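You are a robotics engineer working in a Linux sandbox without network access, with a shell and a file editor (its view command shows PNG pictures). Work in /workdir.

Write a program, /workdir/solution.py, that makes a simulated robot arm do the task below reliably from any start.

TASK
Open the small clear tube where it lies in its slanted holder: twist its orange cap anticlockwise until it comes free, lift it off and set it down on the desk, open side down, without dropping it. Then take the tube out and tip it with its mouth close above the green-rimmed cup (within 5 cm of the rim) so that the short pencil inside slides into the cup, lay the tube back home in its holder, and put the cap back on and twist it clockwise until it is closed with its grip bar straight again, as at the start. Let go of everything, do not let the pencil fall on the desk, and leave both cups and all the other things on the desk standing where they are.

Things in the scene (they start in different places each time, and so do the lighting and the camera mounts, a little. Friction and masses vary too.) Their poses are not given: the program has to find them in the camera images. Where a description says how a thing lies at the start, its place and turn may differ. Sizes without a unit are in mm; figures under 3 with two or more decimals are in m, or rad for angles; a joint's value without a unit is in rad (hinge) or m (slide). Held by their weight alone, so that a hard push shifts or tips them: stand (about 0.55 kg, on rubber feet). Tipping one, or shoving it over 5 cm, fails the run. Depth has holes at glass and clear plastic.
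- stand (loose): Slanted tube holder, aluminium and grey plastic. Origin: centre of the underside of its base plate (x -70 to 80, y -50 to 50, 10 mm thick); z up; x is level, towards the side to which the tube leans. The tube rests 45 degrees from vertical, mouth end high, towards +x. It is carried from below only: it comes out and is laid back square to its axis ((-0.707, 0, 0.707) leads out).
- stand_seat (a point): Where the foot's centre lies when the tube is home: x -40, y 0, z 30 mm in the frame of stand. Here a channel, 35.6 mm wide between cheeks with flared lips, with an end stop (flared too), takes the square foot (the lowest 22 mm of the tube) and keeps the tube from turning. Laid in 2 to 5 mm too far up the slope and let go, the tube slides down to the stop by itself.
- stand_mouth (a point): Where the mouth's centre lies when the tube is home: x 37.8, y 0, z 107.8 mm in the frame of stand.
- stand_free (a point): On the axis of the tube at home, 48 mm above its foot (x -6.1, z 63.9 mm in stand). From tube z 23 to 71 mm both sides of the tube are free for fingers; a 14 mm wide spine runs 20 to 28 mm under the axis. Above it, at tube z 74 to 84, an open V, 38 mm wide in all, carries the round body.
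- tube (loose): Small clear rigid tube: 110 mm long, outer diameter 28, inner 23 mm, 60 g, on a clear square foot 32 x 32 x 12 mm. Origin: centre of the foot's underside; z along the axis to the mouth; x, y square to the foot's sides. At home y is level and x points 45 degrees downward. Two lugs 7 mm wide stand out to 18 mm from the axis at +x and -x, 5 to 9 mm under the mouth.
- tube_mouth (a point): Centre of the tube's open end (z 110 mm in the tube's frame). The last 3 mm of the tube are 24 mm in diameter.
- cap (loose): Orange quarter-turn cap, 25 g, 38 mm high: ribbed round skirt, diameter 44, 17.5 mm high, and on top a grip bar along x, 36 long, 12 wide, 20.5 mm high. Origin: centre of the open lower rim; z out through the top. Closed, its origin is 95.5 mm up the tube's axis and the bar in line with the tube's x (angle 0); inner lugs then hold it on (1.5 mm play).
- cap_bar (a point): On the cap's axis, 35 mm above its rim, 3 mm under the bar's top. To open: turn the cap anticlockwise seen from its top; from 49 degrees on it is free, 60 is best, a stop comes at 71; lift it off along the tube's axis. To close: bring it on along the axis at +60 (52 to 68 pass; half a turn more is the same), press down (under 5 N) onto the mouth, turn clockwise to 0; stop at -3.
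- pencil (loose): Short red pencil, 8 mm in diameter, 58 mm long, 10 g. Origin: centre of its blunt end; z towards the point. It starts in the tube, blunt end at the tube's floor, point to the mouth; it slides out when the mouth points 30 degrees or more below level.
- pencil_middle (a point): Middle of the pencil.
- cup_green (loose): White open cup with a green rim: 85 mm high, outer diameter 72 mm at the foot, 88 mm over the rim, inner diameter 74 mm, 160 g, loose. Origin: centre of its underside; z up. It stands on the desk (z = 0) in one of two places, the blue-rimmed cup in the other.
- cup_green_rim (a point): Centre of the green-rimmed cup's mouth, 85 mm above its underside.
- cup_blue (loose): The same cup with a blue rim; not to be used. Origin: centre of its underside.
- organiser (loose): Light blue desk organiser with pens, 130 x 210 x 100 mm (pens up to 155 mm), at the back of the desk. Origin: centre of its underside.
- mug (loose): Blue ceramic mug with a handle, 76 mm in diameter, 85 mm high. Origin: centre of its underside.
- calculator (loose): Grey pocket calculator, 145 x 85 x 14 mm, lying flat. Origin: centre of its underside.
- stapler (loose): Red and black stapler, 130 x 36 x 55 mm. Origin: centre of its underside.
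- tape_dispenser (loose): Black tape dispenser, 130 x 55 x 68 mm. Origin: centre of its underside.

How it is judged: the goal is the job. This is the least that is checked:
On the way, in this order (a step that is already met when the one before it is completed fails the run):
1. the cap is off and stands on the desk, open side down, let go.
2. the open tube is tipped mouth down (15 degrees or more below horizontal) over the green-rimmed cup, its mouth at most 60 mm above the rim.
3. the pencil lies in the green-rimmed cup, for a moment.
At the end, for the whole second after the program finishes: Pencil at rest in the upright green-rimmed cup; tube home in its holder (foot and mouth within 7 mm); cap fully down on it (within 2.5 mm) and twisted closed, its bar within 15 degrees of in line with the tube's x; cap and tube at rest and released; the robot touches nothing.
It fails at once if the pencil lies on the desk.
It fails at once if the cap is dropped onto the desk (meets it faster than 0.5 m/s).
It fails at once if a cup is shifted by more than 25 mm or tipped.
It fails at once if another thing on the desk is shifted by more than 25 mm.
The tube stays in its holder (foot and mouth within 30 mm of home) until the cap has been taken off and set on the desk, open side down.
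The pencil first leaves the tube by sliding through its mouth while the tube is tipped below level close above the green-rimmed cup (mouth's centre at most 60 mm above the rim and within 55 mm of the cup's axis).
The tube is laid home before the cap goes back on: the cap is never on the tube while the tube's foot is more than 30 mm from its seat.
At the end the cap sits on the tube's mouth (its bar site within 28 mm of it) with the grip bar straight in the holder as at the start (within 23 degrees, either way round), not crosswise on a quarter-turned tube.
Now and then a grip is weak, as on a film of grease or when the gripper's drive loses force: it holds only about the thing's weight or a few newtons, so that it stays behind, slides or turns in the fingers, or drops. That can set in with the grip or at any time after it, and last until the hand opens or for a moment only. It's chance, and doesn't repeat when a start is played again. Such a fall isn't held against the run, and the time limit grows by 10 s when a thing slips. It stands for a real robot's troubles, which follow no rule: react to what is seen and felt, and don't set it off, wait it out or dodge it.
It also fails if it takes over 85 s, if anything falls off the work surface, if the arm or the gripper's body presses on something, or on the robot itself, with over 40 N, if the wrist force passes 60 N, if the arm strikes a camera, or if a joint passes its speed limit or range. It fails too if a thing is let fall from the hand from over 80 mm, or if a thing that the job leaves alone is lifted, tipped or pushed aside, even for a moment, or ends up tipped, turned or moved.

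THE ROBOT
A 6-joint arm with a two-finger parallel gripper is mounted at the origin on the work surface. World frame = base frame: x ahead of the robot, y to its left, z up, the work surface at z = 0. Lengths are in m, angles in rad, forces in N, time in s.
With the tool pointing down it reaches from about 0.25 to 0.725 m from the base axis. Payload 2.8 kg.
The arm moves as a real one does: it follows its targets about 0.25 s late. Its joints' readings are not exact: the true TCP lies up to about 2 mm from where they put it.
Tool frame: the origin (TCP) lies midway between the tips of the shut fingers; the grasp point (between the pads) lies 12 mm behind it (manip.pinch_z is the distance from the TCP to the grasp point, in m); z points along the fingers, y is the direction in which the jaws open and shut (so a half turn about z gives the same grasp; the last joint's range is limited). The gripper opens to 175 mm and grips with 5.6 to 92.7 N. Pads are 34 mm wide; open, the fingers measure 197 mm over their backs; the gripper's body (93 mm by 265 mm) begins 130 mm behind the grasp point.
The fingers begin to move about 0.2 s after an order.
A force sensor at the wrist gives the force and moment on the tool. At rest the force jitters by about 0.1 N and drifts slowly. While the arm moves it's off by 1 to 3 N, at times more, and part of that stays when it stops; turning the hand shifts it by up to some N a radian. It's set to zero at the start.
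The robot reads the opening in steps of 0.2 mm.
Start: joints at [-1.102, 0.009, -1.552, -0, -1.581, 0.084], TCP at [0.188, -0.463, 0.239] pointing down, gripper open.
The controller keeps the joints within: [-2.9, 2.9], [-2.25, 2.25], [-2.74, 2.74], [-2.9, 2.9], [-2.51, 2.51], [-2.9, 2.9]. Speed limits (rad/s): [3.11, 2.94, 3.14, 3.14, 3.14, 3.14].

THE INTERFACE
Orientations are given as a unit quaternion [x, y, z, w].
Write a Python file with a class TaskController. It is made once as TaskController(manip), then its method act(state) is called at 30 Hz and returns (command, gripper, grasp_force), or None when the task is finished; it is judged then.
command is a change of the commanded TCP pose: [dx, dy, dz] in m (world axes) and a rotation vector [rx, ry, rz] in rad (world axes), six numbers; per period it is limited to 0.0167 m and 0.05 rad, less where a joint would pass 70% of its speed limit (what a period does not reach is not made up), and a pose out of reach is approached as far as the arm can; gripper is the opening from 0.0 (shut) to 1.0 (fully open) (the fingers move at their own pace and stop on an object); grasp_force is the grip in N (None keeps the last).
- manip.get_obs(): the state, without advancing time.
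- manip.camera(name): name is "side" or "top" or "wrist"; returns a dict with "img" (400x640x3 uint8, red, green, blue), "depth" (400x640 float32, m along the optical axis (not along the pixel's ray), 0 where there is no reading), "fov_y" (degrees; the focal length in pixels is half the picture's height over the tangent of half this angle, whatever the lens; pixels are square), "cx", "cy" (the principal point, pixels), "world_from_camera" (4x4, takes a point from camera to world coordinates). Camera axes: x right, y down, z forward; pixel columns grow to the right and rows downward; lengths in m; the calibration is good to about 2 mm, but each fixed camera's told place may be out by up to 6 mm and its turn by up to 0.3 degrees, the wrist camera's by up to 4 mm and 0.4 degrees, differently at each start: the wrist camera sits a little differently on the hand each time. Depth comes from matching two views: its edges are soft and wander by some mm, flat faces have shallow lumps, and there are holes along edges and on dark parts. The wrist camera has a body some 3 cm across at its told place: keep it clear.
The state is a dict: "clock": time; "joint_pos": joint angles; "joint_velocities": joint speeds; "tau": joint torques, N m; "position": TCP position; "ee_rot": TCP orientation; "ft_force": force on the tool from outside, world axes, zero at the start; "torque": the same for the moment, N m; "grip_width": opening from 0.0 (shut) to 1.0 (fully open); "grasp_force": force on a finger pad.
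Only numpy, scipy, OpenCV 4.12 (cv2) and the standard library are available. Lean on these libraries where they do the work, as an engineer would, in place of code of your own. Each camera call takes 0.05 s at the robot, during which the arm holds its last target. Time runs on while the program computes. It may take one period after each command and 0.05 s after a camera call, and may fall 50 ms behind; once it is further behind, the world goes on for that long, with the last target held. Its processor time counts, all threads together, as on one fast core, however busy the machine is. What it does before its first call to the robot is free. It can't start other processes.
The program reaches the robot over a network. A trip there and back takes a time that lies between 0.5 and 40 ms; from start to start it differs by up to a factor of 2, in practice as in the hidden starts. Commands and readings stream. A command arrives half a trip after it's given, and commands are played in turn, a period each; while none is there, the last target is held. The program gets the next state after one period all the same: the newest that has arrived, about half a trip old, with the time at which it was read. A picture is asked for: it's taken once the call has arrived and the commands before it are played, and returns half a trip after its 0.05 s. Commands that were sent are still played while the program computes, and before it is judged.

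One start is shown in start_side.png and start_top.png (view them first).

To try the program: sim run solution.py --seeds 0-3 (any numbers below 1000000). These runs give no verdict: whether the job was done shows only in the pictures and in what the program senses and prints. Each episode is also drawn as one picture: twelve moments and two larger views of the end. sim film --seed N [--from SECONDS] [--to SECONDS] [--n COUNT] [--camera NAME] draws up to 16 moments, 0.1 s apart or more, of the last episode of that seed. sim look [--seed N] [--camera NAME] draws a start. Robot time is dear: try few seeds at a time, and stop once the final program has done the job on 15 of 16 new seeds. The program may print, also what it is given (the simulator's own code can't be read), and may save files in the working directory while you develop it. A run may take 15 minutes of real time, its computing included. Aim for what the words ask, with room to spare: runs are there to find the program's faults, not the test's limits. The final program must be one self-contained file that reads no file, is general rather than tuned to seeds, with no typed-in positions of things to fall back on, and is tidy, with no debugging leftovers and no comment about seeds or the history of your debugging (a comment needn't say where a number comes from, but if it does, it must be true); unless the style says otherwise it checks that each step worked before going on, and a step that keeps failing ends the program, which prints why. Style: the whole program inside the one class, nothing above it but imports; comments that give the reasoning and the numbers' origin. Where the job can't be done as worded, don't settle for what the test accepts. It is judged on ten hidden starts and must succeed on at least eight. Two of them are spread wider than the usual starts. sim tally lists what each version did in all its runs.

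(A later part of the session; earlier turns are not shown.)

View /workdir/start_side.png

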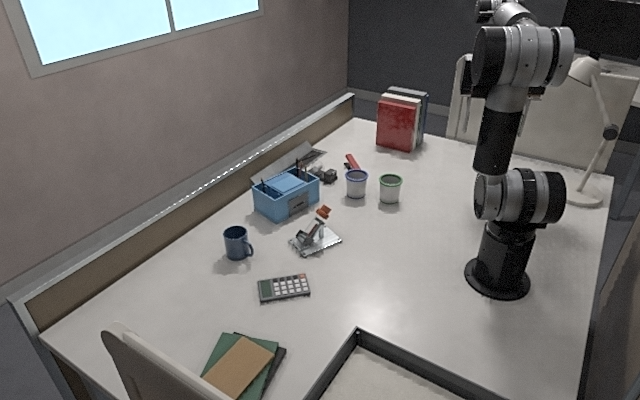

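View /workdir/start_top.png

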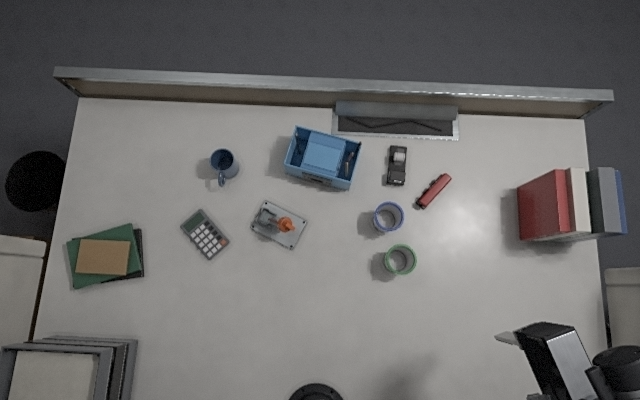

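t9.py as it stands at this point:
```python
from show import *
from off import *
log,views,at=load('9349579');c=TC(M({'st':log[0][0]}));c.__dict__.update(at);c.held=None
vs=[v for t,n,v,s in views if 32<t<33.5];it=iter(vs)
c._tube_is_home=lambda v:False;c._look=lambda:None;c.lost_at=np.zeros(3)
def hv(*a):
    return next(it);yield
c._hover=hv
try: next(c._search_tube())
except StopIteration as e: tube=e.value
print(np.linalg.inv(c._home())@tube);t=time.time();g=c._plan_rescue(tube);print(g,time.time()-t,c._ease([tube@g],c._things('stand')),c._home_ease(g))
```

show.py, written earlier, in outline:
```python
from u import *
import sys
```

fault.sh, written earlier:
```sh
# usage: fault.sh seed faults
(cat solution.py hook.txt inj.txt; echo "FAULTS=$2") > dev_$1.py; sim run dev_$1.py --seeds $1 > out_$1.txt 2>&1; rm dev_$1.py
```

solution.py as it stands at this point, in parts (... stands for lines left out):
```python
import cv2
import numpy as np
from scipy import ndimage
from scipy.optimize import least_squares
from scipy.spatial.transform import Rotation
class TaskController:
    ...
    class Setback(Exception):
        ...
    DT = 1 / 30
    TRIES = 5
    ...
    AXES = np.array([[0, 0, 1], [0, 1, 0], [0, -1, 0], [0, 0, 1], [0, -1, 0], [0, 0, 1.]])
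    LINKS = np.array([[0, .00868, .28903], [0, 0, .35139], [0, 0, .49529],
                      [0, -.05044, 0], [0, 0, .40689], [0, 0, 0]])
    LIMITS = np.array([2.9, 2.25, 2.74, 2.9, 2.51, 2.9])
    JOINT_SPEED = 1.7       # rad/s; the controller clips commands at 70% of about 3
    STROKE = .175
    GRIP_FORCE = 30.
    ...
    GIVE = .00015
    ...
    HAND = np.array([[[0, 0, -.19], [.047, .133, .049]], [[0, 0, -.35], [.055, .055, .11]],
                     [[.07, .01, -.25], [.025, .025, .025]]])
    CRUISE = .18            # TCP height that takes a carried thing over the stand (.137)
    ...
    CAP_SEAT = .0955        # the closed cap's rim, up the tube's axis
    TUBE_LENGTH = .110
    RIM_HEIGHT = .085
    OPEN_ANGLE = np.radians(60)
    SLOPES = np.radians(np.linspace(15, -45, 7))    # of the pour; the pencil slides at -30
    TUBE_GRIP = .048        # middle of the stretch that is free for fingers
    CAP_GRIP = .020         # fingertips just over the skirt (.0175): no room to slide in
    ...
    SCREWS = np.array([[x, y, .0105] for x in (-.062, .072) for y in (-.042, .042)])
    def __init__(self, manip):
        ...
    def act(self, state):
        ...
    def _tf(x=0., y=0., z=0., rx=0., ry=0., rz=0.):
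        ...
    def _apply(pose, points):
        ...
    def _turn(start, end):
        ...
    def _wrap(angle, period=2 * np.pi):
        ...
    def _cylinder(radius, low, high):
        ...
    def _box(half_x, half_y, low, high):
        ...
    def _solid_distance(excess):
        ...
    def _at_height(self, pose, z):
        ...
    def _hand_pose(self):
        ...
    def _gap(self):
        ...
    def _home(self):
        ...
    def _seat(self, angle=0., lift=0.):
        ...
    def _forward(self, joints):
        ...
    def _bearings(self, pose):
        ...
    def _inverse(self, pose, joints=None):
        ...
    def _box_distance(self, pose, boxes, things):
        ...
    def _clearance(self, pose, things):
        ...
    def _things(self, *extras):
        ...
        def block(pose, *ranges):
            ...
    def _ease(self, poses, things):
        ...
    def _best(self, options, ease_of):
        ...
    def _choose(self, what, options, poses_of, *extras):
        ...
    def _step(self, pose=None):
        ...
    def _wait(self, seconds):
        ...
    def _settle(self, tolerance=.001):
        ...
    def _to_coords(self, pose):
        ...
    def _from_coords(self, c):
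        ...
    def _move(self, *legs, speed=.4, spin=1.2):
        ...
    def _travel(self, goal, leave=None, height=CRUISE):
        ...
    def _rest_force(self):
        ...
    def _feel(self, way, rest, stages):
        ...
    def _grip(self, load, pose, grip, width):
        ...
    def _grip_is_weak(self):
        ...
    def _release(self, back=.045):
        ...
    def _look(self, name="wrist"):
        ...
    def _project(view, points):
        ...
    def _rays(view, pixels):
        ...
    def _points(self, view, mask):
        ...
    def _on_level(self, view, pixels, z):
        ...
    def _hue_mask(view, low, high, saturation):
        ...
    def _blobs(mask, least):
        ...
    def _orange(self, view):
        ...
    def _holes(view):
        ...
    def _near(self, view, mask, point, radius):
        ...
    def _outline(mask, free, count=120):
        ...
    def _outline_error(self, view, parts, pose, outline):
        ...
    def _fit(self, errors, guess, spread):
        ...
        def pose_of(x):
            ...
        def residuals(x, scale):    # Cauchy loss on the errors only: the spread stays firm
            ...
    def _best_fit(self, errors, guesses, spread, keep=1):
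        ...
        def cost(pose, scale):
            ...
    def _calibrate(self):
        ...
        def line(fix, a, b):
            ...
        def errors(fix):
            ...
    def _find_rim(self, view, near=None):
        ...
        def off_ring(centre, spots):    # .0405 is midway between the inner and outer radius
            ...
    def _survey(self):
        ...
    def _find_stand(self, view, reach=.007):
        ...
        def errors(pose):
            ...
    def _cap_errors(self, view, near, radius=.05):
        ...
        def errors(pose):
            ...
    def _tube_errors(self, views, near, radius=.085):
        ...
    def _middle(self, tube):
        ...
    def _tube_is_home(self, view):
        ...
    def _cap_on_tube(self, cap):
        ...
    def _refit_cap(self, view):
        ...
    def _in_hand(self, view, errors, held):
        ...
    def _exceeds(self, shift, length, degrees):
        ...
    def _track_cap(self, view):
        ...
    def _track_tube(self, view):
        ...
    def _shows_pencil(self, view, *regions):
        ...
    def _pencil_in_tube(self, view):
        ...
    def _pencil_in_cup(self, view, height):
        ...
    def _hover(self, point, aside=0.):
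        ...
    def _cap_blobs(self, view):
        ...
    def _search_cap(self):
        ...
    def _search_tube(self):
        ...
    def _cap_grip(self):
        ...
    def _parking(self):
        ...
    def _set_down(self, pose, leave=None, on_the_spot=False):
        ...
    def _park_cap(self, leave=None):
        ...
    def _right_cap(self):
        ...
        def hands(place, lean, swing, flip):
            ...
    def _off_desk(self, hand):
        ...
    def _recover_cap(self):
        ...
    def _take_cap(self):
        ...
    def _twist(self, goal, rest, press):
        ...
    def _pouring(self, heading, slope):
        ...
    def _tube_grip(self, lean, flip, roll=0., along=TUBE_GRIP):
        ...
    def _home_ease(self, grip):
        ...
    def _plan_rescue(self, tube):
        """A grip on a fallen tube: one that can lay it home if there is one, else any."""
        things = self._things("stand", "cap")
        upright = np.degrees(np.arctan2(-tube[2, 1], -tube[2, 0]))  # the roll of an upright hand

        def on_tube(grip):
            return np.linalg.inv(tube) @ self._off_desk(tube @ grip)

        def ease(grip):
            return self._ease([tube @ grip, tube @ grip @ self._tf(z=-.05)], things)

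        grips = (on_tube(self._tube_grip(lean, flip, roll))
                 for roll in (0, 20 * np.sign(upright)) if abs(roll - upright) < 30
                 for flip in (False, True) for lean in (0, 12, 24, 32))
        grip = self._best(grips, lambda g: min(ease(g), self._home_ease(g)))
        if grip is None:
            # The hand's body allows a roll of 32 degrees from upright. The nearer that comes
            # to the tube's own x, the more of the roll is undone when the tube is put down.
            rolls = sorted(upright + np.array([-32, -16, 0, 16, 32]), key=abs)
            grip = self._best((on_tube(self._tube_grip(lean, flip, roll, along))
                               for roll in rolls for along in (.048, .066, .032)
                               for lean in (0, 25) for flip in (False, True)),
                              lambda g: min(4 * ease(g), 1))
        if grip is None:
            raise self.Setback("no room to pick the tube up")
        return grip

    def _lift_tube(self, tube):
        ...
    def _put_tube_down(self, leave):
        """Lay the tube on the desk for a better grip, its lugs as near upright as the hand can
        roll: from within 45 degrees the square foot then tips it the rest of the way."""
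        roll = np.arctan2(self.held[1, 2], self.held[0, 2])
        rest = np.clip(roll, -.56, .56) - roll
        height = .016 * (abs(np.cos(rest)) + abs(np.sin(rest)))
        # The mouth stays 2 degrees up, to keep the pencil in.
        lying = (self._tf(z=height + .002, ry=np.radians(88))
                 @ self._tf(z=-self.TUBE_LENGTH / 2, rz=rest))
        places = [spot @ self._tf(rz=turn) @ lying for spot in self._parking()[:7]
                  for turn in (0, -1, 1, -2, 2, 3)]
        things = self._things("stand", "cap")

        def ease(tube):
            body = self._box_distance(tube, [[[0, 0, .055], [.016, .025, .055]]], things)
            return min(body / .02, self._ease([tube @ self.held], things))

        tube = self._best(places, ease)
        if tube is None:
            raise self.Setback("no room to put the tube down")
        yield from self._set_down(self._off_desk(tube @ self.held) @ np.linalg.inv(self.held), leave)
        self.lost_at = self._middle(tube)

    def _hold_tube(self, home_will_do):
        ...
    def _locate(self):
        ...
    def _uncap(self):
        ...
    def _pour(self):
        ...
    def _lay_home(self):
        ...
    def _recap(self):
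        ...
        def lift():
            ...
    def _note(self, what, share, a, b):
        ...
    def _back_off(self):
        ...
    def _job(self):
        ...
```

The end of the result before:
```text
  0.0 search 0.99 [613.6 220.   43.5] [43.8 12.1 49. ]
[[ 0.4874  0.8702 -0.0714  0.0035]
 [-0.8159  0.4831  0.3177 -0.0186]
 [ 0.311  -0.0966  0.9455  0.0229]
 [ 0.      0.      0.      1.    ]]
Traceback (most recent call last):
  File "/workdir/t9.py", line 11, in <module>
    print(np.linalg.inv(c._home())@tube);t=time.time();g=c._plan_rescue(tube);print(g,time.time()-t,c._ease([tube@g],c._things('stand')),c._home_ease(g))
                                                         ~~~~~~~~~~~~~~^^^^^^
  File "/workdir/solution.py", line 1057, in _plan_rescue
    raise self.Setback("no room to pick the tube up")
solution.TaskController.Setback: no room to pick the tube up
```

```bash
cd /workdir; sed -i '$d' t9.py; cat >> t9.py <<'E'
up=np.degrees(np.arctan2(-tube[2, 1], -tube[2, 0]));print(up,tube)
th=c._things('stand','cap')
for r in(-32,-16,0,16,32):
  for al in(.048,.066,.032):
    print(r,al,[(round(c._clearance(tube@g,th)*1e3),round(c._clearance(tube@g,c.obstacles)*1e3),round(float(c._ease([tube@g],th[:1])),1)) for lean in(0,25,40) for f in(0,1) for g in[c._tube_grip(lean,f,up+r,al)]])
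E
OMP_NUM_THREADS=1 python3 t9.py
```

```text
  0.0 search 0.99 [613.6 220.   43.5] [43.8 12.1 49. ]
79.65798265062662 [[-0.6544  0.6015  0.4583  0.6136]
 [-0.7458 -0.4133 -0.5224  0.22  ]
 [-0.1248 -0.6837  0.7191  0.0435]
 [ 0.      0.      0.      1.    ]]
-32 0.048 [(-5, 16, 1.0), (-5, 16, 1.0), (-10, -10, 1.0), (-10, -10, 1.0), (-12, -12, 1.0), (-12, -12, 1.0)]
-32 0.066 [(-7, 10, 1.0), (-7, 10, 1.0), (-8, -8, 1.0), (-8, -8, 1.0), (-5, -3, 0.8), (-5, -3, 0.8)]
-32 0.032 [(-1, 1, 1.0), (-1, 1, 1.0), (-9, -9, 1.0), (-9, -9, 1.0), (-16, -16, 1.0), (-16, -16, 1.0)]
-16 0.048 [(-6, 30, 1.0), (-6, 30, 1.0), (-6, 29, 1.0), (-6, 29, 1.0), (-6, 22, 1.0), (-6, 22, 1.0)]
-16 0.066 [(-6, 30, 1.0), (-6, 30, 1.0), (-6, 30, 1.0), (-6, 30, 1.0), (-6, 30, 1.0), (-6, 30, 1.0)]
-16 0.032 [(-1, 22, 1.0), (-1, 22, 1.0), (-2, 25, 1.0), (-2, 25, 1.0), (-3, 13, 1.0), (-3, 13, 1.0)]
0 0.048 [(-7, 30, 1.0), (-7, 30, 1.0), (-7, 30, 1.0), (-7, 30, 1.0), (-8, 30, 1.0), (-8, 30, 1.0)]
0 0.066 [(-7, 30, 1.0), (-7, 30, 1.0), (-7, 30, 1.0), (-7, 30, 1.0), (-5, 30, 1.0), (-5, 30, 1.0)]
0 0.032 [(-2, 30, 1.0), (-2, 30, 1.0), (-2, 30, 1.0), (-2, 30, 1.0), (-4, 30, 1.0), (-4, 30, 1.0)]
16 0.048 [(-9, 30, 1.0), (-9, 30, 1.0), (-9, 30, 1.0), (-9, 30, 1.0), (-10, 30, 1.0), (-10, 30, 1.0)]
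16 0.066 [(-8, 30, 1.0), (-8, 30, 1.0), (-7, 30, 1.0), (-7, 30, 1.0), (-7, 30, 1.0), (-7, 30, 1.0)]
16 0.032 [(-2, 30, 1.0), (-2, 30, 1.0), (-4, 30, 1.0), (-4, 30, 1.0), (-4, 30, 1.0), (-4, 30, 1.0)]
32 0.048 [(-11, 30, 1.0), (-11, 30, 1.0), (-11, 30, 1.0), (-11, 30, 1.0), (-11, 30, 1.0), (-11, 30, 1.0)]
32 0.066 [(-8, 30, 1.0), (-8, 30, 1.0), (-8, 30, 1.0), (-8, 30, 1.0), (-7, 30, 1.0), (-7, 30, 1.0)]
32 0.032 [(-3, 30, 1.0), (-3, 30, 1.0), (-5, 30, 1.0), (-5, 30, 1.0), (-7, 30, 1.0), (-7, 30, 1.0)]
```

```bash
cd /workdir; python3 - <<'E'
exec(open('ed.py').read())
between("            grip = self._best((on_tube(self._tube_grip(lean, flip, roll, along))","        if grip is None:\n            raise self.Setback(\"no room to pick the tube",'''            # Fingertips only 5 mm past the axis find room even where it lies on the holder.
            grips = (on_tube(self._tube_grip(lean, flip, roll, along) @ self._tf(z=-.0065))
                     for roll in rolls for along in (.048, .032, .064, .08)
                     for lean in (0, 25) for flip in (False, True))
            grip = self._best(grips, lambda g: min(8 * ease(g), 1))
''')
save()
E
sed -i '/^for r in/,$d' t9.py; cat >> t9.py <<'E'
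t=time.time();g=c._plan_rescue(tube);print(g,time.time()-t,c._ease([tube@g],th),c._home_ease(g))
E
OMP_NUM_THREADS=1 python3 t9.py
sh fault.sh 13 "[(1,3.9)]" & sh fault.sh 15 "[(3,2.2)]" & sh fault.sh 14 "[(2,8.3)]" & sh fault.sh 16 "[(2,8.0)]" & wait; cat out_1[3456].txt | grep -v drawn
```

```text
  0.0 search 0.99 [613.6 220.   43.5] [43.8 12.1 49. ]
79.65798265062662 [[-0.6544  0.6015  0.4583  0.6136]
 [-0.7458 -0.4133 -0.5224  0.22  ]
 [-0.1248 -0.6837  0.7191  0.0435]
 [ 0.      0.      0.      1.    ]]
[[ 0.0759  0.9838  0.1627  0.0008]
 [ 0.4158 -0.1795  0.8916  0.0045]
 [ 0.9063  0.     -0.4226  0.0779]
 [ 0.      0.      0.      1.    ]] 0.19965100288391113 0.14545259838567348 -1.0
seed 13: ran (78.18 s, 0.82 s of it while the program computed)
  peaks (forces smoothed over 0.04 s; joint_speed as a share of its limit): {'wrist_N': 8.12, 'joint_speed': 0.54}
  printed:
    id 17992183408749
      5.0 cap 1.00 [ 1.8 -0.5  0.2] [ 0.   0.  -0.3]
      9.7 held 0.96 [-0.4  0.  -0.2] [-0.  1. -0.]
    11.7 s, opening the tube: it slipped out of the fingers
      13.1 search 0.94 [460.8 146.9  27. ] [ 53.6 139.4  70.7]
      25.1 down 1.00 [0.5 0.1 1.8] [-0.  0. -0.]
      26.3 search 0.96 [478.7 121.6  27.4] [128.5  20.4  11.5]
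    30.2 s, opening the tube: it slipped out of the fingers
      31.8 search 0.97 [462.2 151.7  27.5] [126.3  25.7  14.2]
      39.8 down 1.00 [-1.2 -0.1  1.2] [ 0.   0.1 -0. ]
      41.0 search 0.85 [466.9 142.1  10.2] [ -7.3 -50.2 -82.8]
      43.0 search 1.00 [465.2 143.6  -0.5] [-4.3 -3.2 26.9]
      45.1 home 1.00 [ 0.3 -0.7  1.2] [-0.2 -0.   0. ]
      47.2 held 0.99 [-0.9 -0.3 -2.6] [-0.   0.6  0. ]
      48.0 held 1.00 [0.3 0.  1. ] [ 0.   0.8 -0. ]
      50.5 held 0.98 [-0.4  0.   0.1] [ 0.  -0.6 -0. ]
      red 0
      54.3 held 0.99 [ 0.4 -0.   0.4] [ 0.   0.8 -0. ]
      red 667
      56.8 held 1.00 [ 0.5 -0.   0.2] [ 0.   0.8 -0. ]
      58.9 laid 1.00 [ 1.8 -0.2 -4.1] [ 0.1 -0.  -0. ]
      60.2 home 0.97 [0.1 0.1 1. ] [ 0.3 -0.   0. ]
      red 712
      63.8 cap 0.99 [-1.4  0.  -0.3] [ 0.  0. -3.]
      66.6 held 0.93 [-0.3 -0.2 -0.5] [ 0.  -0.3  0. ]
      69.1 held 0.99 [-0.4  0.2 -0.4] [-0.   0.5 -0. ]
      press True 0.5
      76.8 cap 1.00 [ 1.4 -0.2 -0.9] [ 0.  -0.   1.8]
      76.8 end 1.00 [ 1.6 -0.6  0. ] [-0.2  0.   2. ]
    Done.
1 run
seed 14: stopped at 95.01 s: out of time (95.01 s, 0.49 s of it while the program computed)
  peaks (forces smoothed over 0.04 s; joint_speed as a share of its limit): {'wrist_N': 5.8, 'joint_speed': 0.52}
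  printed:
    id 17992183408285
      4.9 cap 1.00 [ 1.9 -0.7  1.1] [ 0.   0.  -1.1]
      9.5 held 0.92 [-0.3 -0.4 -0.3] [ 0.   1.5 -0. ]
      11.9 held 0.92 [-0.4 -0.2 -0.8] [-0.   0.2  0. ]
      14.2 down 1.00 [ 0.1 -0.  -0.6] [ 0.  0. -0.]
      15.4 cap 1.00 [0.5 0.2 0. ] [ 0.   0.  -0.6]
      17.8 home 0.96 [ 0.3 -0.7  0.5] [0.1 0.3 0. ]
      20.0 held 0.96 [-0.4 -0.9 -2.9] [ 0.  -0.1 -0. ]
      20.8 held 0.97 [0.  0.  2.1] [-0.   1.1  0. ]
      23.4 held 0.97 [-0.1  0.1 -2.1] [ 0.  -1.4  0. ]
      red 0
      27.2 held 0.95 [-0.   0.1 -0.7] [ 0.  -1.7 -0. ]
      red 19
    29.0 s, laying the tube home: it slipped out of the fingers
      30.4 home 0.82 [ -0.1 -18.4  22.8] [-18.1  -0.2   0. ]
      33.2 search 1.00 [613.6 221.3  43.9] [45.  11.7 47.9]
      36.8 held 1.00 [-0.2 -0.5  0.1] [-0.   1.4  0. ]
      37.7 held 1.00 [-0.2 -0.1  0.8] [ 0.  -0.1 -0. ]
      43.8 down 0.00 [1.9 3.2 4.2] [-0.  0.  0.]
      48.0 search 1.00 [656.9  82.1  16.3] [87.8 33.3 33.3]
      52.0 held 0.99 [-1.1  0.4  1.9] [-0.   0.1  0. ]
      52.8 held 0.99 [-0.   0.  -0.1] [-0.  -0.2 -0. ]
      58.1 down 1.00 [0.1 1.6 2.8] [0. 0. 0.]
      62.2 search 1.00 [646.5  70.8  16.4] [87.7 33.8 33.6]
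      66.1 held 0.98 [-0.8  0.5  1.5] [-0.  -0.1  0. ]
      67.0 held 0.98 [-0.  0. -0.] [ 0.   0.1 -0. ]
      72.2 down 1.00 [0.1 1.4 2.7] [0. 0. 0.]
    73.4 s, laying the tube home: found no grip that can lay the tube home
      76.6 search 1.00 [646.5  71.4  16.7] [87.8 33.3 33.7]
      80.5 held 0.98 [-1.   0.3  1.4] [-0.   0.9  0. ]
    81.2 s, laying the tube home: it slipped out of the fingers
      85.4 search 1.00 [648.2  72.7  16.1] [87.4 34.  33.6]
      89.3 held 0.98 [-0.9  0.5  1.8] [ 0.   0.4 -0. ]
      90.2 held 0.98 [-0.  0. -0.] [-0.   0.1 -0. ]
1 run
seed 15: ran (62.94 s, 0.08 s of it while the program computed)
  peaks (forces smoothed over 0.04 s; joint_speed as a share of its limit): {'wrist_N': 8.19, 'joint_speed': 0.54}
  printed:
    id 17992183411925
      4.8 cap 1.00 [ 1.7 -0.6 -0.3] [-0.  -0.  -1.7]
      9.5 held 0.94 [-0.4 -0.4  0. ] [-0.   1.9  0. ]
      12.1 held 0.94 [-0.5 -0.3 -0.3] [-0.  1. -0.]
      14.5 down 1.00 [ 0.1 -0.   0.3] [0. 0. 0.]
      15.7 cap 1.00 [ 0.3 -0.  -0.8] [0. 0. 0.]
      18.1 home 1.00 [0.1 1.5 0.4] [1.  0.1 0. ]
      20.3 held 0.89 [-0.1 -0.3 -1.6] [0.  1.8 0. ]
      21.1 held 0.96 [ 0.   0.  -0.2] [-0.   0.3 -0. ]
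      24.1 held 0.98 [ 0.   0.  -0.2] [-0.   0.1  0. ]
      red 0
      27.9 held 0.96 [0.  0.  0.6] [-0.   0.2  0. ]
      red 292
      30.5 held 0.97 [ 0.1 -0.  -0.1] [-0.   0.2 -0. ]
      33.1 laid 1.00 [ 3.4 -0.  -0.1] [0. 0. 0.]
      34.5 home 0.99 [ 0.2 -0.3  0.3] [-0.1  0.3  0. ]
      red 515
      36.9 cap 1.00 [ 0.   0.  -0.1] [ 0.   0.  -0.1]
      39.7 held 0.93 [ 0.1 -0.2 -0.3] [-0.  -0.3  0. ]
      42.0 held 0.96 [-0.6 -1.2 -3.2] [-0.  -0.9 -0. ]
    42.0 s, closing the tube: the cap has moved in the fingers
      44.3 held 0.96 [-0.1 -0.1 -0.4] [-0.  -1.2  0. ]
      46.7 down 1.00 [ 0.2 -0.1  0.3] [ 0.  0. -0.]
      48.0 cap 0.99 [ 0.6  0.7 -0.8] [ 0.   0.  -1.5]
      48.6 cap 1.00 [ 0.1  0.1 -0. ] [0.  0.  2.8]
      51.5 held 0.92 [ 0.2 -0.1 -0.5] [-0.  -0.7 -0. ]
      53.7 held 0.93 [ 0.6 -0.4 -0.5] [ 0.  -0.6 -0. ]
      press True 0.2
      61.5 cap 1.00 [ 1.9 -0.3 -0.6] [-0.  -0.  -1.8]
      61.5 end 1.00 [ 1.8  0.4 -0.2] [ 0.3  0.  -2. ]
    Done.
1 run
seed 16: ran (61.52 s, 0.18 s of it while the program computed)
  peaks (forces smoothed over 0.04 s; joint_speed as a share of its limit): {'wrist_N': 9.82, 'joint_speed': 0.54}
  printed:
    id 17992183418681
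      4.4 cap 1.00 [ 1.6 -0.2 -0.8] [0.  0.  1.6]
      9.0 held 0.95 [-0.5 -0.5  0.1] [-0.   1.6 -0. ]
      11.4 held 0.94 [-0.4 -0.3 -0.3] [ 0.   0.5 -0. ]
      14.1 down 1.00 [0.1 0.  1.4] [-0.  0. -0.]
      15.3 cap 0.98 [ 0.3 -0.1 -2.1] [ 0.   0.  -0.8]
      17.7 home 1.00 [ 0.2 -0.6  0.6] [-0.1  0.2 -0. ]
      19.9 held 0.97 [-0.2 -0.2 -4.2] [-0.  -0.6  0. ]
      20.8 held 0.97 [0.  0.1 0.8] [0.  1.3 0. ]
      23.5 held 0.95 [-0.  -0.   0.4] [-0.   0.4  0. ]
      red 0
      27.3 held 0.93 [-0.1 -0.1  1.7] [0.  0.2 0. ]
      red 292
    28.6 s, laying the tube home: it slipped out of the fingers
      32.5 search 1.00 [386.1 -44.   14.1] [ 48.6  79.6 -52.2]
      36.3 held 0.94 [-0.2 -0.1 -0.5] [-0.   1.6  0. ]
      37.1 held 0.94 [ 0. -0.  0.] [-0.  0.  0.]
      39.7 held 0.94 [-0. -0.  0.] [-0.  0.  0.]
      42.5 laid 1.00 [ 3.4 -0.   1.6] [0. 0. 0.]
      43.8 home 1.00 [0.3 0.  1. ] [0.2 0.4 0. ]
      red 489
      46.4 cap 0.99 [-0.   0.1 -0. ] [0.  0.  0.3]
      49.1 held 0.93 [ 0.  -0.3 -0.5] [-0.  -0.8 -0. ]
      51.4 held 0.94 [ 0.1 -0.3 -0.1] [ 0.   0.7 -0. ]
      press True -0.9
      60.0 cap 1.00 [ 1.7 -0.2 -0.4] [-0.  -0.   0.6]
      60.0 end 1.00 [ 1.8 -0.6 -1.3] [-0.2  0.   0.8]
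    Done.
1 run
```

```bash
cd /workdir; cat > t10.py <<'E'
from show import *
log,views,at=load(sys.argv[1])
for st,T,o in log:
    if float(sys.argv[2])<st['clock']<float(sys.argv[3]): print('%.2f'%st['clock'],round(o*1e3,1),round(st['grip_width']*175,1),round(st['grasp_force'],1),st['position'].round(4),st['ft_force'].round(1))
E
python3 t10.py 3408749 29.2 30.3; echo;  python3 t10.py 3408749 34.3 36 | awk 'NR%3==0'; sim film --seed 14 --from 80 --to 81.5 --n 8 --camera wrist
```

```text
29.23 50.0 65.1 0.0 [0.4802 0.1173 0.0167] [ 0.8 -0.7 -0.1]
29.27 47.0 65.1 0.0 [0.4802 0.1173 0.0167] [ 0.7 -0.8 -0.3]
29.30 44.0 65.1 0.0 [0.4802 0.1173 0.0167] [ 0.6 -0.9 -0.3]
29.33 41.0 64.2 0.0 [0.4802 0.1173 0.0167] [ 0.7 -0.9 -0.4]
29.37 38.0 62.3 0.0 [0.4802 0.1173 0.0167] [ 0.9 -0.9 -0.3]
29.40 35.0 59.8 0.0 [0.4802 0.1173 0.0167] [ 0.6 -0.8 -0.3]
29.43 32.0 57.2 0.0 [0.4802 0.1173 0.0167] [ 0.7 -0.7 -0.3]
29.47 29.0 54.3 0.0 [0.4802 0.1173 0.0167] [ 0.6 -0.6 -0.2]
29.50 26.0 51.4 0.0 [0.4802 0.1173 0.0167] [ 0.7 -0.9 -0.3]
29.53 23.0 48.4 0.0 [0.4802 0.1173 0.0167] [ 0.7 -0.9 -0.4]
29.57 20.0 45.5 0.0 [0.4802 0.1173 0.0167] [ 0.9 -0.7 -0.3]
29.60 17.0 43.4 30.2 [0.4802 0.1173 0.0167] [ 0.8 -0.5 -0.5]
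29.63 14.0 43.4 30.0 [0.4802 0.1173 0.0167] [ 0.9 -0.9 -0.2]
29.67 11.0 43.4 30.0 [0.4802 0.1173 0.0167] [ 1.  -0.6 -0.3]
29.70 0.0 43.4 30.0 [0.4802 0.1173 0.0167] [ 0.8 -0.8 -0.1]
29.73 0.0 43.4 30.0 [0.4802 0.1173 0.0167] [ 0.8 -0.8 -0.2]
29.77 0.0 43.4 30.0 [0.4802 0.1173 0.0167] [ 0.9 -0.7 -0.2]
29.80 0.0 43.5 16.8 [0.4802 0.1173 0.0167] [ 0.5 -0.7  0.1]
29.83 0.0 44.0 5.1 [0.4802 0.1173 0.0167] [ 0.6 -0.8 -0.4]
29.87 0.0 44.2 1.6 [0.4802 0.1173 0.0167] [ 0.9 -0.7 -0.5]
29.90 0.0 44.4 1.0 [0.4803 0.1173 0.0169] [ 0.8 -0.5 -0.6]
29.93 0.0 44.4 0.9 [0.4804 0.1173 0.0171] [ 0.4 -0.5 -0.2]
29.97 0.0 44.4 0.9 [0.4806 0.1172 0.0175] [ 0.5 -0.5  0.1]
30.00 0.0 44.4 0.9 [0.4809 0.1172 0.0181] [ 0.4 -0.5 -0.1]
30.03 0.0 44.4 0.9 [0.4812 0.1171 0.0189] [ 0.4 -0.8 -0.4]
30.07 0.0 44.4 0.9 [0.4815 0.1172 0.0201] [-0.  -1.4 -1.2]
30.10 0.0 44.2 0.9 [0.4818 0.1175 0.0217] [ 0.1 -1.4 -1.7]
30.13 0.0 44.0 0.8 [0.4815 0.1179 0.0237] [ 1.7 -1.2 -1.9]
30.17 0.0 42.9 0.8 [0.4805 0.1179 0.0259] [-0.2 -1.1 -0.7]
30.20 0.0 40.4 0.2 [0.4798 0.1177 0.0277] [-0.2 -1.2  0.2]
30.23 57.1 35.1 0.0 [0.4796 0.1175 0.0291] [ 0.4 -1.9  0.2]
30.27 57.1 22.0 0.0 [0.4796 0.1174 0.0303] [ 1.2 -1.1 -0.9]

34.38 59.0 65.1 0.0 [0.4643 0.1472 0.0167] [ 0.7 -0.3 -0. ]
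34.48 50.0 65.1 0.0 [0.4642 0.1472 0.0167] [ 0.4 -0.3 -0. ]
34.58 41.0 64.2 0.0 [0.4642 0.1473 0.0167] [ 0.4 -0.2 -0.2]
34.67 32.0 57.2 0.0 [0.4642 0.1473 0.0167] [ 0.4 -0.2 -0.1]
34.77 23.0 48.4 0.0 [0.4642 0.1473 0.0167] [ 0.3 -0.2 -0.1]
34.88 14.0 43.4 30.0 [0.4642 0.1473 0.0167] [ 0.3 -0.3 -0.1]
34.98 0.0 43.4 30.0 [0.4642 0.1473 0.0167] [ 0.3 -0.5 -0. ]
35.08 0.0 43.4 30.0 [0.4642 0.1473 0.0167] [ 0.4 -0.2 -0.3]
35.17 0.0 43.4 30.0 [0.4644 0.1473 0.0171] [-0.  -0.4 -0.3]
35.27 0.0 43.4 30.0 [0.4652 0.1471 0.0189] [ 0.3 -0.2 -0.2]
35.38 0.0 43.4 30.0 [0.4655 0.1479 0.0237] [ 1.  -0.7 -1.4]
35.48 0.0 43.4 30.0 [0.4636 0.1475 0.0291] [ 0.9 -1.2 -0.7]
35.58 0.0 43.4 30.0 [0.4636 0.1469 0.0321] [ 1.4 -1.3 -0.3]
35.67 0.0 43.4 30.0 [0.4631 0.1467 0.0339] [-0.3 -1.2 -0.1]
35.77 0.0 43.4 30.0 [0.4625 0.1465 0.0348] [ 1.2 -1.   0.9]
35.88 0.0 43.4 30.0 [0.4618 0.1457 0.035 ] [-0.2  0.7  1.5]
35.98 0.0 43.4 30.0 [0.4611 0.1445 0.0348] [ 0.8 -1.6 -2.4]
picture: /workdir/pics/part_6_14.png
```

```bash
cd /workdir; python3 - <<'E'
exec(open('ed.py').read())
rep("rolls = sorted(upright + np.array([-32, -16, 0, 16, 32]), key=abs)","""rolls = sorted(upright + np.array([-32, -16, 0, 16, 32]),
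                           key=lambda roll: abs(self._wrap(roll, 180)))""")
rep('''        roll = np.arctan2(self.held[1, 2], self.held[0, 2])
''','''        if self.held[0, 2] < 0:     # the tube is the same half a turn on
            self.held = self._tf(rz=np.pi) @ self.held
        roll = np.arctan2(self.held[1, 2], self.held[0, 2])
''')
save()
E
sh fault.sh 14 "[(2,8.3)]" & sh fault.sh 17 "[(3,3.1)]" & sh fault.sh 18 "[(1,2.3),(3,0.3)]" & sh fault.sh 19 "[(2,3.0)]" & wait; cat out_1[4789].txt | grep -v "drawn\|held\|red"; sed -n 1,420p solution.py
```

```text
seed 14: ran (69.92 s, 0.44 s of it while the program computed)
  peaks (forces smoothed over 0.04 s; joint_speed as a share of its limit): {'wrist_N': 17.86, 'joint_speed': 0.53}
  printed:
    id 17992187714534
      4.8 cap 1.00 [ 1.9 -0.9  0.9] [ 0.  -0.  -1.4]
      14.2 down 1.00 [ 0.2 -0.1 -0.4] [ 0.  0. -0.]
      15.3 cap 1.00 [ 0.5  0.2 -0.2] [ 0.   0.  -1.9]
      17.8 home 0.99 [ 0.2 -0.6  0.5] [0.2 0.3 0. ]
    29.0 s, laying the tube home: it slipped out of the fingers
      30.4 home 0.16 [  0.  -17.2   0.2] [31.   0.1 -0. ]
      33.2 search 0.92 [591.6  29.6  17.1] [  13.1 -121.  -111.6]
    40.2 s, laying the tube home: the jaws closed to 0 mm, not 28
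      44.4 search 1.00 [565.7 130.7  14.7] [89.  19.8 19.5]
    51.0 s, laying the tube home: the jaws closed to 0 mm, not 28
      55.4 search 0.99 [575.4 137.3  15.7] [90.2 23.2 23. ]
    59.7 s, laying the tube home: the jaws closed to 0 mm, not 28
      64.1 search 1.00 [573.8 137.9  15.1] [87.  34.2 34.4]
    68.6 s, laying the tube home: the jaws closed to 0 mm, not 28
    Stopped: laying the tube home failed 5 times.
1 run
seed 17: ran (49.03 s, 0.11 s of it while the program computed)
  peaks (forces smoothed over 0.04 s; joint_speed as a share of its limit): {'wrist_N': 7.53, 'joint_speed': 0.54}
  printed:
    id 17992187715326
      4.6 cap 1.00 [ 1.2 -0.4 -0.4] [-0.  -0.   0.4]
      14.3 down 1.00 [ 0.2 -0.1  0.2] [ 0.  0. -0.]
      15.5 cap 1.00 [ 0.3  0.1 -0.9] [0.  0.  0.6]
      17.9 home 1.00 [0.2 1.3 0.3] [ 1.2  0.3 -0. ]
      32.4 laid 1.00 [ 3.5 -0.1 -0.1] [0. 0. 0.]
      33.7 home 0.95 [ 0.2 -0.   0.2] [ 0.   0.2 -0. ]
      36.2 cap 1.00 [-0.1  0.1 -0.2] [ 0.   0.  -1.3]
      press True 3.0
      47.6 cap 0.99 [ 1.9 -0.4 -3.7] [ 0.   0.  -0.1]
      47.6 end 1.00 [ 1.4 -0.3 -0.1] [-0.1 -0.  -0. ]
    Done.
1 run
seed 18: ran (55.87 s)
  peaks (forces smoothed over 0.04 s; joint_speed as a share of its limit): {'wrist_N': 44.57, 'joint_speed': 0.56}
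  printed:
    id 17992187714579
      4.3 cap 1.00 [ 2.1 -0.9 -0.5] [ 0.  -0.   0.9]
    10.7 s, opening the tube: the grip on the cap does not hold
      11.0 search 1.00 [438.2  87.3  96.8] [ 52.8   2.9 -48. ]
      11.7 cap 0.96 [ 0.4 -2.2  0.1] [ -0.   -0.  -10.2]
      20.4 down 1.00 [ 0.1 -0.   0. ] [ 0.  0. -0.]
      21.6 cap 0.97 [ 0.1  0.2 -1.9] [ 0.   0.  -0.7]
      24.0 home 1.00 [0.2 0.6 0.6] [0.9 0.3 0. ]
    27.4 s, pouring: the hand bumped into something
      37.5 laid 1.00 [ 3.3 -0.  -3.7] [0. 0. 0.]
      38.8 home 1.00 [ 0.2 -0.3  0.9] [0.1 0.3 0. ]
      41.2 cap 0.97 [ 0.1  0.2 -0.1] [0. 0. 1.]
      press True -0.1
      54.5 cap 1.00 [ 1.8  0.1 -1. ] [ 0.   0.  -0.7]
      54.5 end 1.00 [ 1.8 -0.6 -0.9] [-0.2 -0.  -0.4]
    Done.
1 run
seed 19: ran (31.09 s, 0.07 s of it while the program computed)
  peaks (forces smoothed over 0.04 s; joint_speed as a share of its limit): {'wrist_N': 8.19, 'joint_speed': 0.55}
  printed:
    id 17992187714806
      4.4 cap 0.98 [ 2.  -0.4  0.1] [ 0.  -0.  -2.5]
      14.0 down 1.00 [ 0.1 -0.   0.1] [0. 0. 0.]
      15.2 cap 1.00 [ 0.2  0.2 -0.7] [ 0.   0.  -0.1]
      17.2 home 0.99 [0.3 0.1 1.1] [ 0.4 -0.  -0. ]
    26.5 s, pouring: the thing in the fingers does not look as it should
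    28.4 s, pouring: the thing in the fingers does not look as it should
    28.8 s, pouring: the thing in the fingers does not look as it should
    29.2 s, pouring: the thing in the fingers does not look as it should
    29.6 s, pouring: the thing in the fingers does not look as it should
    Stopped: pouring failed 5 times.
1 run
import cv2
import numpy as np
from scipy import ndimage
from scipy.optimize import least_squares
from scipy.spatial.transform import Rotation


class TaskController:
    """Uncap the tube, pour the pencil into the green cup, lay the tube home, cap it again.

    The job is one generator that yields a command per period. Poses are 4x4 matrices,
    lengths in m. The top camera finds things roughly; the wrist camera, calibrated on the
    finger pads, fits the known shapes to their outlines. Every step starts by looking where
    its object is, so after a slip or a drop the same step is simply tried again.
    """

    class Setback(Exception):
        """A step went wrong in a way that another try may mend."""

    DT = 1 / 30
    TRIES = 5

    # Arm: axes and link vectors, fitted to logged joint angles and TCP poses.
    AXES = np.array([[0, 0, 1], [0, 1, 0], [0, -1, 0], [0, 0, 1], [0, -1, 0], [0, 0, 1.]])
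    LINKS = np.array([[0, .00868, .28903], [0, 0, .35139], [0, 0, .49529],
                      [0, -.05044, 0], [0, 0, .40689], [0, 0, 0]])
    LIMITS = np.array([2.9, 2.25, 2.74, 2.9, 2.51, 2.9])
    JOINT_SPEED = 1.7       # rad/s; the controller clips commands at 70% of about 3
    STROKE = .175
    GRIP_FORCE = 30.
    # The arm is stiff (some 40 N/mm) and 0.25 s late, so it may yield only slowly: m/s per N.
    GIVE = .00015
    # Hand as boxes (centre, half size) in the tool frame: body, wrist, camera with bracket.
    HAND = np.array([[[0, 0, -.19], [.047, .133, .049]], [[0, 0, -.35], [.055, .055, .11]],
                     [[.07, .01, -.25], [.025, .025, .025]]])
    CRUISE = .18            # TCP height that takes a carried thing over the stand (.137)

    # Sizes from the task's description.
    CAP_SEAT = .0955        # the closed cap's rim, up the tube's axis
    TUBE_LENGTH = .110
    RIM_HEIGHT = .085
    OPEN_ANGLE = np.radians(60)
    SLOPES = np.radians(np.linspace(15, -45, 7))    # of the pour; the pencil slides at -30
    TUBE_GRIP = .048        # middle of the stretch that is free for fingers
    CAP_GRIP = .020         # fingertips just over the skirt (.0175): no room to slide in
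    # The base plate's four dark screws, measured in wrist pictures.
    SCREWS = np.array([[x, y, .0105] for x in (-.062, .072) for y in (-.042, .042)])

    def __init__(self, manip):
        self.manip = manip
        self.pinch = manip.pinch_z
        # Convex parts for the outlines: a few tenths under size, as edges are rounded or ribbed.
        self.cap_parts = [self._cylinder(.0214, 0, .0175), self._box(.0172, .006, .0175, .0377)]
        self.tube_parts = [self._cylinder(.0139, .012, .107), self._cylinder(.012, .107, .110),
                           self._box(.016, .016, 0, .012), self._box(.018, .0035, .101, .105)]
        self.pixels = np.dstack(np.meshgrid(np.arange(640.), np.arange(400.)))
        self.state = manip.get_obs()
        self.target = self._hand_pose()
        self.opening = self.STROKE
        self.mount = self.mount_fix = np.eye(4)     # wrist camera as told, and its correction
        self.stand = self.rim = self.obstacles = None
        self.cap = None                 # where it was last seen
        self.lost_at = None             # where to look for a thing that got away
        self.held = None                # the hand's pose on the thing it holds
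        self.load = self.held_width = None
        self.sight_bias = np.eye(4)     # what the camera adds to self.held for the tube
        self.bumped = False
        self.pencil_seen = False
        self.job = self._job()

    def act(self, state):
        self.state = state
        command = next(self.job, None)
        if command is None:
            return None
        return command, self.opening / self.STROKE, self.GRIP_FORCE

    # ------------------------------------------------------------------ geometry

    @staticmethod
    def _tf(x=0., y=0., z=0., rx=0., ry=0., rz=0.):
        """Pose from a shift and a rotation vector."""
        pose = np.eye(4)
        pose[:3, :3] = cv2.Rodrigues(np.array([rx, ry, rz], float))[0]
        pose[:3, 3] = x, y, z
        return pose

    @staticmethod
    def _apply(pose, points):
        return np.asarray(points) @ pose[:3, :3].T + pose[:3, 3]

    @staticmethod
    def _turn(start, end):
        """World rotation vector from one orientation to another."""
        return Rotation.from_matrix(end[:3, :3] @ start[:3, :3].T).as_rotvec()

    @staticmethod
    def _wrap(angle, period=2 * np.pi):
        return (angle + period / 2) % period - period / 2

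    @staticmethod
    def _cylinder(radius, low, high):
        angles = np.linspace(0, 2 * np.pi, 24, endpoint=False)
        return np.array([[radius * np.cos(a), radius * np.sin(a), z]
                         for a in angles for z in (low, high)])

    @staticmethod
    def _box(half_x, half_y, low, high):
        return np.array([[x, y, z] for x in (-half_x, half_x) for y in (-half_y, half_y)
                         for z in (low, high)])

    @staticmethod
    def _solid_distance(excess):
        """Signed distance to a box or cylinder, from how far a point exceeds each half size."""
        return np.linalg.norm(np.maximum(excess, 0), axis=-1) + np.minimum(excess.max(-1), 0)

    def _at_height(self, pose, z):
        return self._tf(z=z - pose[2, 3]) @ pose

    def _hand_pose(self):
        return self._tf(*self.state["position"],
                        *Rotation.from_quat(self.state["ee_rot"]).as_rotvec())

    def _gap(self):
        return self.state["grip_width"] * self.STROKE

    def _home(self):
        """Pose of the tube when it lies in the holder."""
        return self.stand @ self._tf(-.04, 0, .03, ry=np.pi / 4)

    def _seat(self, angle=0., lift=0.):
        """Pose of the cap on the tube at home, turned open by angle and drawn off by lift."""
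        return self._home() @ self._tf(z=self.CAP_SEAT + lift, rz=angle)

    # ------------------------------------------------------------------ reach and clearance

    def _forward(self, joints):
        """TCP pose and Jacobian."""
        turn, place, axes, origins = np.eye(3), np.zeros(3), [], []
        for axis, link, angle in zip(self.AXES, self.LINKS, joints):
            axes.append(turn @ axis)
            origins.append(place)
            turn = turn @ cv2.Rodrigues(axis * angle)[0]
            place = place + turn @ link
        pose = np.eye(4)
        pose[:3, :3], pose[:3, 3] = turn * [-1, -1, 1], place
        return pose, np.hstack([np.cross(axes, place - np.array(origins)), axes]).T

    def _bearings(self, pose):
        """Bearing of the wrist from the base, and the hand's yaw within half a turn of it."""
        wrist = pose[:3, 3] - self.LINKS[4, 2] * pose[:3, 2]
        bearing = np.arctan2(wrist[1], wrist[0])
        yaw = np.arctan2(pose[1, 0] + pose[0, 1], pose[0, 0] - pose[1, 1])
        return bearing, bearing + self._wrap(yaw - bearing)

    def _inverse(self, pose, joints=None):
        """Elbow-up joint angles by damped Newton steps; None if out of reach."""
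        if joints is None:
            bearing, yaw = self._bearings(pose)
            joints = np.array([bearing, .2, -1.6, 0, -1.5, bearing - yaw])
        for _ in range(15):
            now, jacobian = self._forward(joints)
            error = np.r_[pose[:3, 3] - now[:3, 3], self._turn(now, pose)]
            if abs(error).max() < 1e-3:
                return joints
            step = np.linalg.solve(jacobian.T @ jacobian + 1e-4 * np.eye(6), jacobian.T @ error)
            joints = joints + step / max(1, abs(step).max() / .6)
        return None

    def _box_distance(self, pose, boxes, things):
        """Distance from boxes in a frame at pose to the nearest thing, 30 mm at most."""
        distance = .03
        for centre, half in np.array(boxes):
            centre, reach = self._apply(pose, centre), abs(pose[:3, :3]) @ half + .03
            close = things[things[:, 2] > centre[2] - reach[2]]
            close = close[(abs(close - centre) < reach).all(1)]
            excess = abs((close - centre) @ pose[:3, :3]) - half
            distance = self._solid_distance(excess).min(initial=distance)
        return distance

    def _clearance(self, pose, things):
        """Distance of the hand and a carried tube from things, and of its body from the desk."""
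        fingers = [[[0, y, -.07], [.017, .012, .07]] for y in (-.026, .026)]
        lowest = self._apply(pose, self.HAND[:, 0])[:, 2] - self.HAND[:, 1] @ abs(pose[2, :3])
        clearance = min(lowest.min(), self._box_distance(pose, [*self.HAND, *fingers], things))
        if self.held is not None and self.load == "tube":
            # Without the mouth's end, which is meant to come close to the cup.
            clearance = min(clearance, self._box_distance(
                pose @ np.linalg.inv(self.held), [[[0, 0, .035], [.016, .016, .035]]], things))
        return clearance

    def _things(self, *extras):
        """Points to keep clear of: what the top camera saw, and "stand", "tube" or "cap" too."""
        def block(pose, *ranges):
            axes = [np.linspace(low, high, int((high - low) / .008) + 2) for low, high in ranges]
            return self._apply(pose, np.stack(np.meshgrid(*axes), -1).reshape(-1, 3))

        points, home = [self.obstacles], self._home()
        if "stand" in extras:   # plate, post, channel, spine and V
            points += [block(self.stand, (-.07, .08), (-.05, .05), (.008, .01)),
                       block(self.stand, (.02, .04), (-.007, .007), (.01, .07)),
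                       block(home, (-.005, .028), (-.024, .024), (-.008, .022)),
                       block(home, (.02, .028), (-.007, .007), (.022, .074)),
                       block(home, (0, .028), (-.019, .019), (.074, .084))]
        if "tube" in extras:
            points.append(block(home, (-.016, .016), (-.016, .016), (0, self.TUBE_LENGTH)))
        if "cap" in extras:
            points.append(self._apply(self.cap, np.vstack(self.cap_parts)))
        return np.vstack(points)

    def _ease(self, poses, things):
        """1 if all poses are comfortable, under 0 if one collides or is out of range."""
        ease = 1.
        for pose in poses:
            ease = min(ease, self._clearance(pose, things) / .02)
            joints = self._inverse(pose) if ease > 0 else None
            if joints is None:
                return -1.
            # A stretched elbow and a straight wrist are singular; keep 0.3 rad from both.
            margin = min((self.LIMITS - abs(joints)).min(), -joints[2] - .3, -joints[4] - .3)
            ease = min(ease, margin / .15)
        return ease

    def _best(self, options, ease_of):
        """The first comfortable option, or else the least cramped; None if none will do."""
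        best, best_ease = None, 0.
        for option in options:
            ease = ease_of(option)
            if ease > best_ease + .01:
                best, best_ease = option, ease
            if ease >= 1:
                break
        return best

    def _choose(self, what, options, poses_of, *extras):
        """The best option, judged by the hand poses that it needs."""
        things = self._things(*extras)
        best = self._best(options, lambda option: self._ease(poses_of(option), things))
        if best is None:
            raise self.Setback(f"no room to {what}")
        return best

    # ------------------------------------------------------------------ motion

    def _step(self, pose=None):
        """One period: command the pose, then watch for a lost grip or a collision."""
        pose = self.target if pose is None else pose
        command = np.r_[pose[:3, 3] - self.target[:3, 3], self._turn(self.target, pose)]
        self.target = pose
        yield command
        if self.held is not None and self._gap() < self.held_width - .006:
            self.held = None
            raise self.Setback("it slipped out of the fingers")
        was_bumped, self.bumped = self.bumped, np.linalg.norm(self.state["ft_force"]) > 22
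        if self.bumped and not was_bumped:
            raise self.Setback("the hand bumped into something")

    def _wait(self, seconds):
        for _ in range(round(seconds / self.DT)):
            yield from self._step()

    def _settle(self, tolerance=.001):
        """Wait for the lagging arm to arrive, for a second at most."""
        for _ in range(30):
            now = self._hand_pose()
            if (np.linalg.norm(now[:3, 3] - self.target[:3, 3]) < tolerance
                    and np.linalg.norm(self._turn(now, self.target)) < 8 * tolerance):
                return
            yield from self._step()

    def _to_coords(self, pose):
        """Position, yaw and tilt. Blending these keeps the last joint inside its range and
        changes the slope of a carried tube evenly."""
        yaw = self._bearings(pose)[1]
        tilt = self._turn(self._tf(rx=np.pi), self._tf(rz=-yaw) @ pose)
        return np.r_[pose[:3, 3], yaw, tilt[:2]]

    def _from_coords(self, c):
        return self._tf(*c[:3], rz=c[3]) @ self._tf(rx=c[4], ry=c[5]) @ self._tf(rx=np.pi)

    def _move(self, *legs, speed=.4, spin=1.2):
        """Pass through poses, or (pose, speed) pairs, with rounded corners."""
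        coords, times = [self._to_coords(self.target)], [0.]
        joints = self._inverse(self.target, self.state["joint_pos"])
        for leg in legs:
            pose, pace = leg if isinstance(leg, tuple) else (leg, speed)
            start, end = coords[-1], self._to_coords(pose)
            length, angle = np.linalg.norm((end - start).reshape(2, 3), axis=1)
            count = int(max(length / .05, angle / .2)) + 1
            for c in np.linspace(start, end, count + 1)[1:]:
                previous, joints = joints, self._inverse(self._from_coords(c), joints)
                if previous is None or joints is None or (abs(joints) > self.LIMITS).any():
                    raise self.Setback("a path leaves the arm's range")
                coords.append(c)
                times.append(times[-1] + max(length / count / pace, angle / count / spin, 1e-4,
                                             abs(joints - previous).max() / self.JOINT_SPEED))
        ticks = np.arange(-4, times[-1] / self.DT + 6) * self.DT
        path = np.column_stack([np.interp(ticks, times, c) for c in np.transpose(coords)])
        for c in ndimage.uniform_filter1d(path, 9, axis=0, mode="nearest")[1:]:
            yield from self._step(self._from_coords(c))

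    def _travel(self, goal, leave=None, height=CRUISE):
        """Go by the pose leave, up, across at a height that clears the desk's things, and down."""
        start = self.target if leave is None else leave
        if leave is None and np.linalg.norm(goal[:3, 3] - start[:3, 3]) < .03:
            yield from self._move(goal, speed=.15)
            yield from self._settle(.0015)
            return
        for z in height + np.arange(0, .13, .03):
            ends = [self._at_height(pose, max(z, pose[2, 3])) for pose in (start, goal)]
            # Tested 20 mm lower: a carried cap hangs so far under the fingertips.
            line = np.linspace(*map(self._to_coords, ends), 11)[1:-1] - [0, 0, .02, 0, 0, 0]
            if all(self._clearance(self._from_coords(c), self.obstacles) > .012 for c in line):
                break
        first = [] if leave is None else [(leave, .15)]
        yield from self._move(*first, *ends, (goal, .3))
        yield from self._settle(.0015)

    def _rest_force(self):
        """The force reading with the arm at rest. It drifts, so every contact gets its own zero."""
        yield from self._settle(.0007)
        readings = []
        for _ in range(4):
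            readings.append(self.state["ft_force"])
            yield from self._step()
        return np.mean(readings, axis=0)

    def _feel(self, way, rest, stages):
        """Creep along way in stages of (length, speed, force limit), yielding sideways, until
        something pushes back. Returns whether it did."""
        start, pushes, aside, done = self.target, [0., 0.], np.zeros(3), 0.
        ends = np.cumsum([length for length, _, _ in stages])
        overtime = 8    # periods by which the arm arrives late
        while overtime:
            _, speed, limit = stages[min(np.searchsorted(ends, done), len(stages) - 1)]
            overtime -= done >= ends[-1]
            done = min(done + speed * self.DT, ends[-1])
            force = self.state["ft_force"] - rest
            aside += self.GIVE * self.DT * (force - way * (force @ way))
            pushes.append(-force @ way)
            touch = min(pushes[-2:]) > limit or pushes[-1] > limit + 1.5
            if touch:   # the target has run ahead of the arm: take it back to just short of here
                done = min(done, (self.state["position"] - start[:3, 3]) @ way) - .0003
            yield from self._step(self._tf(*way * done + aside) @ start)
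            if touch:   # a real touch lasts; noise and a brush against an edge do not
                yield from self._wait(.1)
                if (rest - self.state["ft_force"]) @ way > .8 * limit:
                    return True
        return False

    def _grip(self, load, pose, grip, width):
        """Go in to the thing at pose and close on it gently. Returns the force at rest."""
        self.opening = width + .022
        yield from self._move(pose @ grip, speed=.1)
        rest = yield from self._rest_force()
        gaps = []
        for _ in range(45):
            self.opening = max(0., self.opening - .003)
            yield from self._step()
            gaps.append(self._gap())
            if len(gaps) > 10 and gaps[-4] - gaps[-1] < .0003 and gaps[-1] < width + .004:
                break
        self.opening = 0.
        if abs(self._gap() - width) > .004:
            raise self.Setback(f"the jaws closed to {self._gap() * 1e3:.0f} mm, "
                               f"not {width * 1e3:.0f}")
        self.load, self.held, self.held_width = load, grip, self._gap()
        return rest

    def _grip_is_weak(self):
        return self.state["grasp_force"] < self.GRIP_FORCE / 4

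    def _release(self, back=.045):
        """Open by 22 mm, enough to let go and too little to hit anything, and draw back."""
        self.held = None
        self.opening = min(max(self._gap(), .012) + .022, self.STROKE)
        for _ in range(30):
            yield from self._step()
            if self._gap() > self.opening - .006:
                break
        self.opening = max(self.opening, .05)   # clears the view of the cap
        yield from self._move(self.target @ self._tf(z=-back), speed=.15)
        yield from self._settle(.002)

    # ------------------------------------------------------------------ pictures

    def _look(self, name="wrist"):
        view = dict(self.manip.camera(name))
        view["focal"] = 200 / np.tan(np.radians(view["fov_y"]) / 2)
        view["centre"] = np.array([view["cx"], view["cy"]])
        view["pose"] = np.array(view["world_from_camera"])
        view["free"] = np.ones((400, 640), np.uint8)    # pixels that the hand does not hide
        if name == "wrist":
            view["hand"] = view["pose"] @ np.linalg.inv(self.mount)
            view["pose"] = view["pose"] @ self.mount_fix
            finger = self._box(.017, .0055, -.14, -.001)
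            for part in (finger + [0, self._gap() / 2 + .005, 0],
                         finger - [0, self._gap() / 2 + .005, 0],
                         self._box(.023, .133, -.2, -.14)):
                corners = self._project(view, self._apply(view["hand"], part))
                cv2.fillConvexPoly(view["free"], cv2.convexHull(np.int32(corners.round())), 0)
        return view

    @staticmethod
    def _project(view, points):
        local = (points - view["pose"][:3, 3]) @ view["pose"][:3, :3]
        return local[..., :2] / np.maximum(local[..., 2:], .01) * view["focal"] + view["centre"]

    @staticmethod
    def _rays(view, pixels):
        """World directions of pixels, scaled to one unit of depth."""
        flat = (pixels - view["centre"]) / view["focal"]
        return flat @ view["pose"][:3, :2].T + view["pose"][:3, 2]

    def _points(self, view, mask):
        mask = mask & (view["depth"] > 0)
        return view["pose"][:3, 3] + self._rays(view, self.pixels[mask]) * view["depth"][mask, None]

    def _on_level(self, view, pixels, z):
        rays, eye = self._rays(view, pixels), view["pose"][:3, 3]
```

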